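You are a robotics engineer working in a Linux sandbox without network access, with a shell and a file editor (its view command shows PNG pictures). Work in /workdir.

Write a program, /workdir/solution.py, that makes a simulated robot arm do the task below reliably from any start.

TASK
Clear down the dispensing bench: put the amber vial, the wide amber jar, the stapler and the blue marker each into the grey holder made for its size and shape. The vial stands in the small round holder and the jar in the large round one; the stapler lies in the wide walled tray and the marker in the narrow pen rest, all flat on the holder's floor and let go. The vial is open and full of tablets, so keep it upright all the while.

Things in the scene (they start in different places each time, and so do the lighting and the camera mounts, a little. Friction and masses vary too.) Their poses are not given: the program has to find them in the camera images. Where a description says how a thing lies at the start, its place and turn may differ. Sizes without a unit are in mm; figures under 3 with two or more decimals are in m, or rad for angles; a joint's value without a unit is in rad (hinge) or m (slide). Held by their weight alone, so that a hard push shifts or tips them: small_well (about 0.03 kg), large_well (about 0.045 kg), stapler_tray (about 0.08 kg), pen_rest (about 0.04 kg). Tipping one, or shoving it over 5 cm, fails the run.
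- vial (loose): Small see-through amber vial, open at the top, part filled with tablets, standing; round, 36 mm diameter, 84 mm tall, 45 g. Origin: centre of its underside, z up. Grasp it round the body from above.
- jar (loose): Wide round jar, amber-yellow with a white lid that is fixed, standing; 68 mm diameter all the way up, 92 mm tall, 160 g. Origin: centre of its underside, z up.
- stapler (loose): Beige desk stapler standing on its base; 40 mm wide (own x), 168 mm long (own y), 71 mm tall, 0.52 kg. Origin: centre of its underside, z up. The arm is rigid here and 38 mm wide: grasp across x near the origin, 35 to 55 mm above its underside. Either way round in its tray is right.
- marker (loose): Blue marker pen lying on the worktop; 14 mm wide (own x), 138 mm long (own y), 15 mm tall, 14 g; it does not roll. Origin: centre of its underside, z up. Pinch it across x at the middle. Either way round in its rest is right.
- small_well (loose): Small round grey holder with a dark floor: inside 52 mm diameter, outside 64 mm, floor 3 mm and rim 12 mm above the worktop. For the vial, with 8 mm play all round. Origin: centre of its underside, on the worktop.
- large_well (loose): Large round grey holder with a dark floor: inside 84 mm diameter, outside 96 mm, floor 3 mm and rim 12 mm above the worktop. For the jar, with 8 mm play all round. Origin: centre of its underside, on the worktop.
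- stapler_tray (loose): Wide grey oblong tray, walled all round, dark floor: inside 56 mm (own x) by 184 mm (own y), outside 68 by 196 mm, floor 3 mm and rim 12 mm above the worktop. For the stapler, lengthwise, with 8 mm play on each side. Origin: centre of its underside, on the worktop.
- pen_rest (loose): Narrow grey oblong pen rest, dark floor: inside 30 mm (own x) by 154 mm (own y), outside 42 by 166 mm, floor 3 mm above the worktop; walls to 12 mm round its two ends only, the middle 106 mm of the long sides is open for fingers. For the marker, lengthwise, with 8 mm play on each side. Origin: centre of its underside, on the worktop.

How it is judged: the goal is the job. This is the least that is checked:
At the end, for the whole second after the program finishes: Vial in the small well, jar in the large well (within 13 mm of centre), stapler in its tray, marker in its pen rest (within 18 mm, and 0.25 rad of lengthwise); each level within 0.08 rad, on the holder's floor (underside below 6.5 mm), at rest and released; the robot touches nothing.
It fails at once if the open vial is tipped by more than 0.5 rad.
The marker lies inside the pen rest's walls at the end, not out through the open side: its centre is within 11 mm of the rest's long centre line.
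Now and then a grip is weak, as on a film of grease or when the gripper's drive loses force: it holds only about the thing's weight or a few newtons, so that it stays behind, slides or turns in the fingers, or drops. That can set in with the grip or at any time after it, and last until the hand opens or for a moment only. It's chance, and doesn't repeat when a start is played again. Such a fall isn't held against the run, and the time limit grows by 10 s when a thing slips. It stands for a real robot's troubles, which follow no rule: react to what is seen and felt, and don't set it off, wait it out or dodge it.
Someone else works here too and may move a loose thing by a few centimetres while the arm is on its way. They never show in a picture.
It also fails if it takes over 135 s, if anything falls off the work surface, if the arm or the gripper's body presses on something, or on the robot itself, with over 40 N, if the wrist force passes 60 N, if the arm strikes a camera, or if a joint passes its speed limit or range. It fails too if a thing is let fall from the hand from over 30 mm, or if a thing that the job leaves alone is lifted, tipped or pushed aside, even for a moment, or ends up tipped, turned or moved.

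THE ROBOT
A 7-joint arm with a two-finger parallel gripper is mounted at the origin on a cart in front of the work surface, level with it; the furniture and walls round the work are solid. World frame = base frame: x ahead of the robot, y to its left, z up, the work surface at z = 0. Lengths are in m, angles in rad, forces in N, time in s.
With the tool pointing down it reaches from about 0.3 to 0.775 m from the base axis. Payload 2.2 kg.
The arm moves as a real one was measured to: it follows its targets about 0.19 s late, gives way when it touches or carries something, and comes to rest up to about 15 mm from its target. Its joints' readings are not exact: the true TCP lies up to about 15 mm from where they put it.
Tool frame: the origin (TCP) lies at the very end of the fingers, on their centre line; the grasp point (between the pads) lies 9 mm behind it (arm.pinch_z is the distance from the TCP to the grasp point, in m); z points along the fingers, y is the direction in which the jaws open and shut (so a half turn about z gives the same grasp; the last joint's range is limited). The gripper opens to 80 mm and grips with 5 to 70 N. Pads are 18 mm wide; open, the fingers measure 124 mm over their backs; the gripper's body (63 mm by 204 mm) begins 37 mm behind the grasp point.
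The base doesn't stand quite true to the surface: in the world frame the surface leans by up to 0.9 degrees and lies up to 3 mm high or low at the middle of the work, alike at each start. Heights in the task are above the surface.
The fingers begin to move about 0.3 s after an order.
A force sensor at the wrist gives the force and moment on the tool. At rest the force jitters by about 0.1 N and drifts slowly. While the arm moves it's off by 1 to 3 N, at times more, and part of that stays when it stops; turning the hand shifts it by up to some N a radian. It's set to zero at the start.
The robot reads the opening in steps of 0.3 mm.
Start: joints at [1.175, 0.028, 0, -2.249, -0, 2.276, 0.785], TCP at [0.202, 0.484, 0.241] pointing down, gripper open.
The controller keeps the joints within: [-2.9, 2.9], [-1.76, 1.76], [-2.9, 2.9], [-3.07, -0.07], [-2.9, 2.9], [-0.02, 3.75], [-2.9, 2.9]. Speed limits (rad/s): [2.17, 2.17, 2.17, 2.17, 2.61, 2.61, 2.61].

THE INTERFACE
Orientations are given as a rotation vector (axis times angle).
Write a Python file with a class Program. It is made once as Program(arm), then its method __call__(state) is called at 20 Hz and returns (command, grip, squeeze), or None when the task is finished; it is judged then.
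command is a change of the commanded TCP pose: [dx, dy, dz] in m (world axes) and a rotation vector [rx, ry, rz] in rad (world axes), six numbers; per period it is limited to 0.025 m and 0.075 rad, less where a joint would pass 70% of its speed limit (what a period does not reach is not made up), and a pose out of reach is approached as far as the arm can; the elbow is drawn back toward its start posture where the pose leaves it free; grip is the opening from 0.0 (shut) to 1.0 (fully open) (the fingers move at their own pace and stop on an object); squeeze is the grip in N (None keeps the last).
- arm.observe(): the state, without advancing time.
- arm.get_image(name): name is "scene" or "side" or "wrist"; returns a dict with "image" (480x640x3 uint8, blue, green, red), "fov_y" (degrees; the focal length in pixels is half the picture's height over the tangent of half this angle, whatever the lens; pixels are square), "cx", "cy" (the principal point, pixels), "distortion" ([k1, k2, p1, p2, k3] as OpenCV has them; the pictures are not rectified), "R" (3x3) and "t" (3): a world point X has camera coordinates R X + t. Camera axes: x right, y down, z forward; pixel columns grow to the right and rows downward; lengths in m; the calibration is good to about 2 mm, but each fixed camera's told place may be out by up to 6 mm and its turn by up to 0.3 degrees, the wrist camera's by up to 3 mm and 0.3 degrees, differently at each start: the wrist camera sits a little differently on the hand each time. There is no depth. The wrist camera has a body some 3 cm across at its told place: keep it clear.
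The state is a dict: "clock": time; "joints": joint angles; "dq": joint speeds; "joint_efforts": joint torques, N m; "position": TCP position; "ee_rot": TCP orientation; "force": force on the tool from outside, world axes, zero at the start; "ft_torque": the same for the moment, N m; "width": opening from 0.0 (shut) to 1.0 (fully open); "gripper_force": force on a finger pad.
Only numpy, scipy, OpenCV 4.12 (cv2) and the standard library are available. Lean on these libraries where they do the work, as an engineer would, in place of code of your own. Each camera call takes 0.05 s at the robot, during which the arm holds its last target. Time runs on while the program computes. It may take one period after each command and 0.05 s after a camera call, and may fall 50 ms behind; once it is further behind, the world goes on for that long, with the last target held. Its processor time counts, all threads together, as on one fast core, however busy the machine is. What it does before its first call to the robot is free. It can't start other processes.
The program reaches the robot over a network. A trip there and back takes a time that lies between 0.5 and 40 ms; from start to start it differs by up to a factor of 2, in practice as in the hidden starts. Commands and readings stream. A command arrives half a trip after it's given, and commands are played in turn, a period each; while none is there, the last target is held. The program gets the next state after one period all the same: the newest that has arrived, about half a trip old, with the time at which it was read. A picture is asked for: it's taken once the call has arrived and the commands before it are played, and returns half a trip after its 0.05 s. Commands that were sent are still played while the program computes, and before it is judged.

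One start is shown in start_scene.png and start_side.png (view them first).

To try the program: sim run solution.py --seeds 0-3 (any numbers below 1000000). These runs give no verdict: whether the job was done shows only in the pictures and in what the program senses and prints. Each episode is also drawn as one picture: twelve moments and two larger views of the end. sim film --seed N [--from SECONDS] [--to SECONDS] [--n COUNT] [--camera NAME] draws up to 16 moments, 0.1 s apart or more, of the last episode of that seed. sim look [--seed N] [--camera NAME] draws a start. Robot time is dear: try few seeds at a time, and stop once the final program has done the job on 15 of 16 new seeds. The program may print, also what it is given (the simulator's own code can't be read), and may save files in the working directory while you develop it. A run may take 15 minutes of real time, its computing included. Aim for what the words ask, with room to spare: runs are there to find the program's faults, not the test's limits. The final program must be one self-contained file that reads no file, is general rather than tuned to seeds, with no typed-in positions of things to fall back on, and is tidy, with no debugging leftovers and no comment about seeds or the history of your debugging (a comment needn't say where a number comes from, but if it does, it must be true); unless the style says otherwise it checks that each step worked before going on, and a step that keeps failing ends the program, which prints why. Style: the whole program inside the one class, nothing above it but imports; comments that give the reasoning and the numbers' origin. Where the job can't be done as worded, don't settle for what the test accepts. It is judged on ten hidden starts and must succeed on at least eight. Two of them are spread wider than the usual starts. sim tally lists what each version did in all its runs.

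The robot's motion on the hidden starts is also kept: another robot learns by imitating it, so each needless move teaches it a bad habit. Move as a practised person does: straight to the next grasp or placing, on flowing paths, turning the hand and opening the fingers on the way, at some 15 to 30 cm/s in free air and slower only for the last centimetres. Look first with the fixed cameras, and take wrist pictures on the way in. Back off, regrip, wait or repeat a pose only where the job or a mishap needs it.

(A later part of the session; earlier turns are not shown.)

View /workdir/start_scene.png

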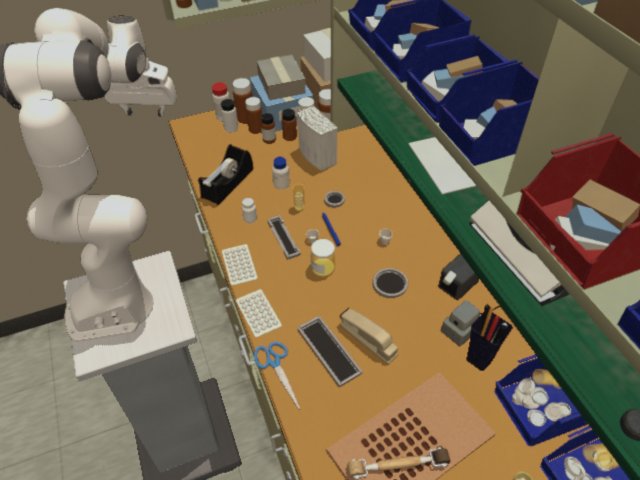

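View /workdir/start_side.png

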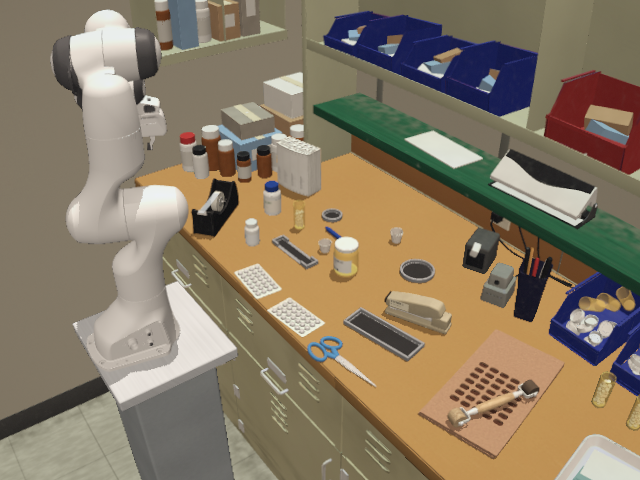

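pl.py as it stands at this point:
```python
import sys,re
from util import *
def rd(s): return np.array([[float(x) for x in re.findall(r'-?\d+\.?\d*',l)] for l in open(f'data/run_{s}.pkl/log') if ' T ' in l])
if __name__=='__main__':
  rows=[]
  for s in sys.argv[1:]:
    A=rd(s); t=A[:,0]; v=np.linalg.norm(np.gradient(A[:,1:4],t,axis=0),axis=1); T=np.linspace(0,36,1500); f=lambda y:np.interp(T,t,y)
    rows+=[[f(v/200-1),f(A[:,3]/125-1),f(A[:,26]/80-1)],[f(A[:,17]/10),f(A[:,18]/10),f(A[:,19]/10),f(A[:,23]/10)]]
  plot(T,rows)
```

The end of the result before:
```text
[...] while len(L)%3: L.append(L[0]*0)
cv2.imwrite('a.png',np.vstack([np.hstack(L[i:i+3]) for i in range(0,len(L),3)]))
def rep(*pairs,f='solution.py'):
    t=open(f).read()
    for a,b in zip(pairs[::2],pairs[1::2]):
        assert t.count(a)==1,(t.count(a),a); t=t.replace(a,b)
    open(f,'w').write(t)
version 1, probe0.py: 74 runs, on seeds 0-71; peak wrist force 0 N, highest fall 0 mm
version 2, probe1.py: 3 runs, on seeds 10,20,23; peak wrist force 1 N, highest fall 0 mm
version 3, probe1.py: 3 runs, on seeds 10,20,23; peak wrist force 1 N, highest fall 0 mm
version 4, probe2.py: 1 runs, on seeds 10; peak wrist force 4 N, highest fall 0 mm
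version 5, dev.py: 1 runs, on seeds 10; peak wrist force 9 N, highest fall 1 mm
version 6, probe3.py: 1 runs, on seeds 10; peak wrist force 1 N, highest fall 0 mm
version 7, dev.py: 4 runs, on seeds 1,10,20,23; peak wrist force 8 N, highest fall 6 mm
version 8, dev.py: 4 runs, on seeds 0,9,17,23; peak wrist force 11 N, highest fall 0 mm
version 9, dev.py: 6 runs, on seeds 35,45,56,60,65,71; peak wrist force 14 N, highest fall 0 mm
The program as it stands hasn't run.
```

```bash
cd /workdir && sed -n '/def grip_is_weak/,$p' solution.py
```

```bash
cd /workdir && for s in 35 45 56 60 65 71; do echo == $s; grep -E ' (E|e) ' data/run_$s.pkl/log | grep -v -e arrived -e errors; done; cat cm.py off.py util.py
```

```text
    def grip_is_weak(self):
        """A sound grip reads within a few percent of the squeeze asked for."""
        return self.state["gripper_force"] < 0.8 * self.squeeze

    def near_pickup(self):
        return np.linalg.norm((self.target[:3] - self.held.p)[:2]) < 0.03

    def put_down(self, height):
        """Book the load as standing below the hand."""
        item, self.held = self.held, None
        axes = self.axes_of(self.hand)
        R, p = axes @ self.grip_R, axes @ self.grip_p + self.hand[:3]
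        self.relocate(item, self.turn(0, 0, np.arctan2(R[1, 0], R[0, 0])), np.r_[p[:2], height], self.PROPPED)

    # --------------------------------------------------------------------- job

    def follower(self, item, site):
        """A function giving the hand pose at a site as now estimated. The yaw is
        chosen afresh if the site turns out to have moved."""
        chosen = SimpleNamespace(at=np.full(3, np.inf), yaw=self.target[3])

        def stance():
            if np.linalg.norm(site.p - chosen.at) > 0.015:
                chosen.at, chosen.yaw = site.p, self.best_yaw(item, site, chosen.yaw)
            poses = self.stances(item, site)
            return poses[abs(poses[:, 3] - chosen.yaw).argmin()]
        return stance

    def put_away(self, item):
        if not self.held:
            yield from self.pick(item)
        try:
            yield from self.place(item)
        except self.WeakGrip:
            yield from self.put_back(item)
            raise

    def stand_aside(self, item, avoid):
        """For when no order of work leaves the hand room beside this item."""
        item.tries += 1
        if item.tries >= self.TRIES:
            raise self.Failure(f"the {item.name} keeps being in the way")
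        spot = self.parking_spot(item, avoid)
        yield from self.pick(item)
        yield from self.set_down(item, self.follower(item, spot))

    def pick(self, item):
        stance = self.follower(item, item)
        touched = yield from self.travel(stance, item, item.height - item.tip + 0.008, self.opening_for(item))
        if touched:
            self.halt(self.hand[2] + 0.003)
            if self.hand[2] > stance()[2] + 0.006:
                raise self.Mishap(f"the hand met something on its way down to the {item.name}", item)
        # The fingers' delay matches the arm's, so they start as it comes to rest.
        self.opening, self.squeeze = 0.0, item.squeeze
        began, before = self.clock, self.width
        while self.clock - began < 1.5:
            yield self.command(learn=self.width > 2 * item.half[0] + 0.005 and not touched)
            if before - self.width < 0.0007 and self.width < self.opening_for(item) - 0.005:
                break
            before = self.width
        if abs(self.width - 2 * item.half[0]) > 0.005:
            raise self.Mishap(f"the fingers closed to {1000 * self.width:.0f} mm on the {item.name}", item)
        # The pads have centred the item and turned it square to themselves.
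        axes = self.axes_of(self.hand)
        R = axes.T @ item.R
        across = np.array([0, 1, 0]) - R[1, 2] * R[:, 2] if item.round else R[:, 0] * np.sign(R[1, 0])
        self.grip_R = Rotation.align_vectors([0, 1, 0], across)[0].as_matrix() @ R
        pinched = axes.T @ (item.p + item.R[:, 2] * item.tip - self.hand[:3])
        self.grip_p = pinched * (1, 0, 1) - self.grip_R[:, 2] * item.tip
        self.held, self.picked_at, item.released = item, stance(), None

    def place(self, item):
        yield from self.set_down(item, self.follower(item, item.holder), item.holder)
        item.released = self.clock

    def put_back(self, item):
        """Stand a weakly held item where it came from, to be gripped afresh."""
        yield from self.settle()
        self.track_held(self.take("wrist"))
        yield from self.set_down(item, self.picked_at.copy, direct=True)

    def set_down(self, item, stance, holder=None, direct=False):
        """Take the load to a stance, lower it until it is felt to stand, and let go."""
        def goal():
            """Pitch the hand so that the load is level, and aim 2 mm into the floor."""
            pose = stance()
            pose[4] = np.clip(np.arctan2(-self.grip_R[0, 2], -self.grip_R[2, 2]), -0.5, 0.5)
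            pose[:3] -= self.axes_of(pose) @ self.grip_p + (0, 0, item.tip + 0.002)
            return pose

        touched = yield from self.travel(goal, holder, self.RIM + 0.004, direct=direct)
        began = self.clock
        while not touched:
            self.check_grip()
            if self.hand[2] < stance()[2] - 0.003 or self.clock - began > 3:
                break  # it must be down, and sliding up between slack fingers
            self.target[2] -= 0.018 * self.PERIOD
            yield self.command(learn=np.arange(6) != 2)
            touched = self.bearing() > 1.3 + 2 * item.mass
        self.halt(self.hand[2])
        self.put_down(stance()[2] - item.tip)
        yield from self.let_go(item)

    def let_go(self, item):
        """Open until the fingers are seen to part; the arm's lag covers the rest."""
        self.opening = max(self.opening_for(item), min(self.width + 0.01, 0.08))
        began, parted = self.clock, min(self.width + 0.002, self.opening - 0.002)
        while self.width < parted:
            if self.clock - began > 2:
                raise self.Failure("the fingers don't open")
            yield self.command(learn=False)

    def look_for(self, thing):
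        """Look from just above where a thing should be, then widely from higher up,
        then where the fixed cameras suspect it, and last all over the bench."""
        def lookouts():
            if thing.sure and not self.held:
                yield thing.p, max(thing.height + 0.035, 0.08), 0.055
            yield thing.p, 0.2, 0.14
            self.find([self.take("scene"), self.take("side")], thing)
            yield thing.p, 0.2, 0.14
            for x, sweep in ((0.46, 1), (0.62, -1)):
                for y in (0.25, 0.05, -0.15, -0.35)[::sweep]:
                    yield np.array([x, y, 0]), 0.2, 0.14

        for spot, height, radius in lookouts():
            thing.p = spot
            pose = np.r_[np.clip(spot[:2], (0.36, -0.42), (0.66, 0.3)), height, self.target[3], 0, 0]
            if radius > 0.1:
                pose[3] = np.pi / 2
            yield from self.travel(pose.copy, opening=None if self.held else max(self.opening, 0.06))
            yield from self.settle()
            if self.track(self.take("wrist"), thing, search=radius):
                return
        raise self.Failure(f"the {thing.name} is nowhere to be seen upright on the bench")

    def settle(self):
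        """Let the arm catch up with its target."""
        began = self.clock
        while self.clock - began < self.DELAY:
            yield self.command()
            self.check_grip()

    @staticmethod
    def unchecked(item):
        return item.released is not None and item.seen < item.released

    def in_place(self, item):
        """Inside the walls, level, and below half the 9 mm that a rim would raise it."""
        base = (item.top * (1, 1, 0)) @ item.R.T + item.p
        return (self.outside(item.holder, base).max() < -0.004 and item.R[2, 2] > np.cos(0.12)
                and item.p[2] - item.holder.p[2] < self.FLOOR + 0.0045)

    def clear_bench(self):
        self.survey()
        yield np.zeros(6), 1.0, None  # for a fresh state after all that looking
        self.start_servo()
        try:
            while self.held or not all(self.in_place(item) and not self.unchecked(item) for item in self.items):
                yield from self.next_step()
            print("All four things were seen in their holders.")
        except self.Failure as failure:
            print(f"Stopping: {failure}.")

    def next_step(self):
        """Do what is most useful now, and recover from it if it goes wrong."""
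        todo = [item for item in self.items if not self.unchecked(item) and not self.in_place(item)]
        item = self.held or (self.next_item(todo) if todo else
                             max(filter(self.unchecked, self.items), key=lambda item: item.released))
        sites = [item, item.holder]
        try:
            if self.held:
                yield from self.put_away(item)
            elif not todo:
                yield from self.withdraw(item)
            elif doubtful := [site for site in sites if not site.sure]:
                yield from self.look_for(doubtful[0])
            elif blocker := self.blocker(item, sites):
                item = blocker
                yield from self.stand_aside(item, sites)
            else:
                yield from self.put_away(item)
        except self.Mishap as mishap:
            yield from self.recover(item, mishap)

    def recover(self, item, mishap):
        item.tries += 1
        if item.tries >= self.TRIES:
            raise self.Failure(f"{mishap}, after {item.tries} tries")
        print(f"Trying again: {mishap}.")
        if not self.held:
            yield from self.let_go(item)
        try:
            if mishap.missing:
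                yield from self.look_for(mishap.missing)
        except self.Mishap as another:
            yield from self.recover(item, another)

    def withdraw(self, item):
        """Rise clear of the last item and check it; the others were checked in leaving."""
        pose = np.r_[self.target[:2], max(self.target[2], item.height + 0.027, 0.07), self.target[3], 0, 0]
        yield from self.travel(lambda: pose)
        yield from self.settle()
        if not self.track(self.take("wrist"), item, search=0.02) and self.unchecked(item):
            raise self.Mishap(f"the {item.name} wasn't seen in its holder", item)
```

```text
== 35
1.18 e pick vial
4.71 e place vial
7.46 e let_go vial
7.86 e pick jar
8.41 E check vial [1.8 3.0 3.2] tilt 0.013 yaw 0.000 True
11.66 e place jar
14.01 e let_go jar
14.41 e pick stapler
14.96 E check jar [3.7 0.6 2.9] tilt 0.023 yaw 0.000 True
19.02 e let_go stapler
19.43 e pick marker
23.23 e place marker
26.84 e let_go marker
27.24 e pick stapler
27.74 E check marker [0.6 1.4 4.9] tilt 0.008 yaw 0.005 True
30.07 e place stapler
33.19 e let_go stapler
33.59 e withdraw stapler
34.14 E check stapler [0.5 -0.9 3.2] tilt 0.032 yaw -0.001 True
34.72 E check stapler [0.5 -1.1 3.2] tilt 0.035 yaw -0.001 True
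== 45
1.18 e pick vial
5.12 e place vial
9.24 e let_go vial
9.64 e pick jar
10.19 E check vial [5.1 -11.7 4.7] tilt 0.144 yaw 0.000 False
14.47 e let_go jar
14.87 e pick vial
16.21 E check vial [4.4 -13.6 3.9] tilt 0.170 yaw 0.000 False
16.60 E check vial [5.0 -13.7 4.2] tilt 0.172 yaw 0.000 False
18.19 e place vial
19.73 e let_go vial
20.13 e pick stapler
20.68 E check vial [-1.5 5.9 2.9] tilt 0.013 yaw 0.000 True
23.37 e place stapler
26.39 e let_go stapler
26.79 e pick jar
27.24 E check stapler [4.5 0.8 3.7] tilt 0.019 yaw -0.000 True
29.52 e place jar
32.99 e let_go jar
33.39 e pick marker
33.94 E check jar [1.5 1.8 2.3] tilt 0.012 yaw 0.000 True
36.83 e place marker
39.46 e let_go marker
39.86 e withdraw marker
40.41 E check marker [1.5 0.3 4.7] tilt 0.006 yaw -0.000 True
41.05 E check marker [1.6 0.4 4.9] tilt 0.005 yaw 0.000 True
== 56
1.15 e pick vial
4.83 e place vial
7.07 e let_go vial
7.47 e pick jar
8.02 E check vial [2.8 2.9 3.1] tilt 0.011 yaw 0.000 True
10.75 e place jar
13.63 e let_go jar
14.03 e pick marker
14.58 E check jar [2.2 1.6 2.4] tilt 0.020 yaw 0.000 True
17.31 e place marker
19.19 e let_go marker
19.59 e pick stapler
20.14 E check marker [0.1 -1.5 3.5] tilt 0.016 yaw -0.002 True
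22.77 e place stapler
25.91 e let_go stapler
26.31 e withdraw stapler
26.86 E check stapler [2.8 -1.4 4.7] tilt 0.014 yaw 0.006 True
27.45 E check stapler [2.8 -1.2 4.6] tilt 0.010 yaw 0.005 True
== 60
1.22 e pick jar
5.11 e place jar
7.78 e let_go jar
8.18 e pick stapler
8.73 E check jar [3.9 -1.3 2.3] tilt 0.046 yaw 0.000 True
11.51 e place stapler
14.22 e let_go stapler
14.62 e pick vial
15.18 E check stapler [0.2 -0.6 4.1] tilt 0.007 yaw -0.008 True
17.65 e place vial
20.81 e let_go vial
21.21 e pick marker
21.76 E check vial [9.8 -0.3 1.7] tilt 0.066 yaw 0.000 True
24.53 e place marker
24.68 E MISHAP the grip on the marker is weak
24.68 e put_back marker
25.86 e let_go marker
26.26 e let_go marker
26.31 e pick marker
28.60 e place marker
28.75 E MISHAP the grip on the marker is weak
28.75 e put_back marker
29.83 e let_go marker
30.23 e let_go marker
30.28 e pick marker
32.58 e place marker
36.13 e let_go marker
36.53 e pick vial
37.08 E check marker [1.3 0.1 4.8] tilt 0.007 yaw -0.007 True
38.33 E check vial [25.9 -6.5 15.6] tilt 0.263 yaw 0.000 False
39.86 e place vial
41.30 e let_go vial
41.70 e withdraw vial
42.25 E check vial [-2.7 -1.2 3.2] tilt 0.023 yaw 0.000 True
42.77 E check vial [-2.6 -0.1 2.7] tilt 0.021 yaw 0.000 True
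== 65
1.27 e pick jar
4.98 e place jar
7.83 e let_go jar
8.22 e pick marker
8.78 E check jar [1.0 1.5 2.7] tilt 0.012 yaw 0.000 True
11.26 e place marker
14.93 e let_go marker
15.33 e pick vial
15.88 E check marker [0.4 -0.5 3.2] tilt 0.017 yaw -0.009 True
18.52 e place vial
22.38 e let_go vial
22.78 e pick stapler
23.33 E check vial [-0.0 -0.9 3.4] tilt 0.006 yaw 0.000 True
26.07 e place stapler
29.49 e let_go stapler
29.89 e withdraw stapler
30.44 E check stapler [0.5 -0.5 2.9] tilt 0.029 yaw -0.012 True
31.02 E check stapler [0.7 -0.3 2.7] tilt 0.023 yaw -0.011 True
== 71
1.20 e pick marker
5.10 e place marker
8.62 e let_go marker
9.03 e pick jar
9.57 E check marker [-0.2 0.5 4.4] tilt 0.007 yaw 0.001 True
12.07 e place jar
15.00 e let_go jar
15.40 e pick vial
15.95 E check jar [-0.1 -0.5 2.6] tilt 0.017 yaw 0.000 True
18.54 e place vial
23.00 e let_go vial
23.40 e pick stapler
23.95 E check vial [-0.7 1.4 3.4] tilt 0.022 yaw 0.000 True
27.34 e place stapler
29.88 e let_go stapler
30.27 e withdraw stapler
30.82 E check stapler [0.1 -0.2 3.0] tilt 0.021 yaw -0.001 True
31.41 E check stapler [0.4 -0.5 3.3] tilt 0.029 yaw 0.000 True
import sys
from util import *
from solution import Program
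from off import Arm
p=Program(Arm(None)); p.clock=0; L=[]
for a in sys.argv[1:]:
    s,n,name=a.split(':'); c,R,C,th,st,_=pickle.load(open(f'data/run_{s}.pkl/im%03d'%int(n),'rb'))
    p.state=st; p.white=None; p.arm.d={"wrist":pickle.load(open(f"data/run_{s}.pkl/im003","rb"))[0]}; p.take("wrist"); print(p.white)
    p.arm.d={'wrist':c}; p.state=st; v=p.take('wrist'); t=[t for t in p.things if t.name==name][0]
    g=lambda m:cv2.cvtColor(np.uint8(np.clip(m*200,0,255)),cv2.COLOR_GRAY2BGR)
    print(a,'white',np.median(c['image'][-2:],(0,1)),'pale',np.median(v.pale[200:260,285:310]),'level',v.level,np.median(c['image'][200:260,285:310],(0,1)))
    L.append(np.vstack([m[:,150:450] for m in (c['image'],g(v.pale),g(p.colour_of(v,t)))]))
cv2.imwrite('a.png',np.hstack(L))
from util import *
import time,sys
from solution import Program
class Arm:
    pinch_z=.0088
    def __init__(s,d): s.d=d
    def get_image(s,n): return s.d[n]
class P(Program):
    def find(s,v,t,*a):
        import copy
        b=super().find(v,t,*a); s.sc.append('%d%s '%(b*100,'' if t.sure else '???')); return b
    def track(s,*a,**k):
        r=super().track(*a,**k); s.sc.append('+' if r else 'MISS'); return r
if __name__=='__main__':
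  ims=[]
  for i in eval(sys.argv[1]):
    d=load(i); p=P(Arm(d)); p.sc=[]; t=time.process_time(); p(d['st']); t=time.process_time()-t
    todo=list(p.items); o=[];cr=[]
    im=ortho(d['scene'],res=.0022,x=(.28,.84))
    for x,y,h in p.clutter: cv2.circle(im,(round((.55-y)/.0022),round((.84-x)/.0022)),1,cv2.applyColorMap(np.uint8([[h*1270]]),cv2.COLORMAP_JET)[0,0].tolist(),-1)
    for th in p.things:
        q=th.top@th.R.T+th.p; cv2.polylines(im,[cv2.convexHull(np.int32(np.c_[.55-q[:,1],.84-q[:,0]]/.0022))],True,(0,255,0))
    cv2.putText(im,str(i),(200,20),0,.6,(255,255,255)); ims.append(im)
    while todo:
        it=p.next_item(todo); todo=[k for k in todo if k is not it]
        o.append(it.name[:3]+str(round(12-1000*max(p.crowding(it,s,k,k) for k in p.items if k is not it for s in (it,it.holder)))))
        it.p,it.R=it.holder.p+(0,0,.003),it.holder.R; p.hand[:3]=it.p
    print(i,'%.2f'%t,''.join(p.sc),*o)
  cv2.imwrite('a.png',np.vstack([np.hstack(ims[i*4:i*4+4]) for i in range(len(ims)//4)]))
import numpy as np, cv2, pickle
def K(c):
    f=240/np.tan(np.radians(c['fov_y'])/2); return np.array([[f,0,c['cx']],[0,f,c['cy']],[0,0,1]])
def proj(c,X):
    X=np.asarray(X,float); P=X@np.asarray(c['R']).T+c['t']; u=P[...,:2]/P[...,2:]
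    r=(u**2).sum(-1,keepdims=True); k=K(c)
    return u*(1+c['distortion'][0]*r)*k[0,0]+k[:2,2]
def ortho(c,z=0,res=.002,x=(.2,.95),y=(-.55,.55)):
    X,Y=np.meshgrid(np.arange(x[1],x[0],-res),np.arange(y[1],y[0],-res),indexing='ij')
    u=proj(c,np.stack([X,Y,X*0+z],-1)).astype('f4')
    return cv2.remap(c['image'],u[...,0],u[...,1],cv2.INTER_CUBIC)
def load(i): return pickle.load(open(f'data/start_{i}.pkl','rb'))
def loadrun(p):
    import glob
    d=pickle.load(open(f'data/{p}.pkl/main','rb'))
    d['ims']=[pickle.load(open(f,'rb')) for f in sorted(glob.glob(f'data/{p}.pkl/im*'))]
    return d
def plot(t,rows,f='a.png',w=1900,h=220):
    out=[]
    for r in rows:
        im=np.full((h,w,3),255,'u1'); cv2.line(im,(0,h//2),(w,h//2),(0,0,0))
        for k in (.25,.75,0): cv2.line(im,(0,int(h*k)),(w,int(h*k)),(200,200,200))
        for y,c in zip(r,[(0,0,255),(255,0,0),(0,160,0),(0,160,160)]):
            cv2.polylines(im,[np.int32(np.c_[(t-t[0])/(t[-1]-t[0])*w,h/2-y*h/2])],False,c,1,cv2.LINE_AA)
        out.append(im)
    cv2.imwrite(f,np.vstack(out))
```

```bash
cd /workdir && for s in 35 45 56 60 65 71; do grep -B1 'E check vial' data/run_$s.pkl/log | grep ' [Vv] ' | sed "s/^/$s /"; done
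python3 - <<'E'
import subprocess,re
args=[]
for s in (35,45,60,65):
    L=open(f'data/run_{s}.pkl/log').read().split('\n')
    ns=[L[i-1].split()[2] for i,l in enumerate(L) if 'E check vial' in l][:2]
    args.append(f'{s}:'+','.join(ns))
print(args); subprocess.run(['python3','show.py']+args)
E
```

View /workdir/a.png

```text
35 8.41 V 11 wrist vial True [665.4 188.3 3.3] [11.4 7.0 -99.4] d [2.7 2.3 0.1] 0.94/1.00
45 10.19 V 13 wrist vial True [431.4 -69.4 4.8] [-143.9 13.9 302.5] d [1.8 -11.5 1.6] 0.84/1.00
45 16.21 V 19 wrist vial True [430.2 -72.0 4.0] [-166.9 35.1 307.5] d [-0.7 -2.1 -0.7] 0.82/0.49
45 16.60 V 20 wrist vial True [430.7 -71.8 4.2] [-169.7 29.2 307.4] d [0.4 0.1 0.2] 0.90/0.69
45 20.68 V 24 wrist vial True [424.3 -52.0 3.1] [10.7 8.1 317.5] d [-6.3 8.7 -0.1] 0.88/1.00
56 8.02 V 10 wrist vial True [582.5 156.0 3.2] [4.4 -10.0 -2.7] d [3.6 2.5 0.0] 0.92/1.00
60 21.76 V 28 wrist vial True [439.2 -112.6 2.0] [10.2 -65.0 -20.0] d [7.9 0.7 -1.3] 0.90/1.00
60 38.33 V 48 wrist vial True [456.3 -113.1 15.4] [-51.4 -257.6 -18.7] d [15.8 -2.0 11.8] 0.69/1.00
60 42.25 V 52 wrist vial True [429.8 -112.2 2.7] [-8.1 21.2 -21.6] d [-1.9 -2.0 0.1] 0.92/1.00
60 42.77 V 53 wrist vial True [430.0 -111.1 2.2] [3.3 21.1 -21.8] d [0.1 1.1 -0.4] 0.92/1.00
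65 23.33 V 30 wrist vial True [641.2 202.2 4.0] [3.5 4.7 2.1] d [-0.6 -0.5 0.4] 0.81/1.00
71 23.95 V 30 wrist vial True [438.0 272.3 3.7] [1.9 22.2 5.6] d [-0.9 0.7 0.4] 0.97/1.00
['35:11', '45:13,19', '60:28,48', '65:30']
```

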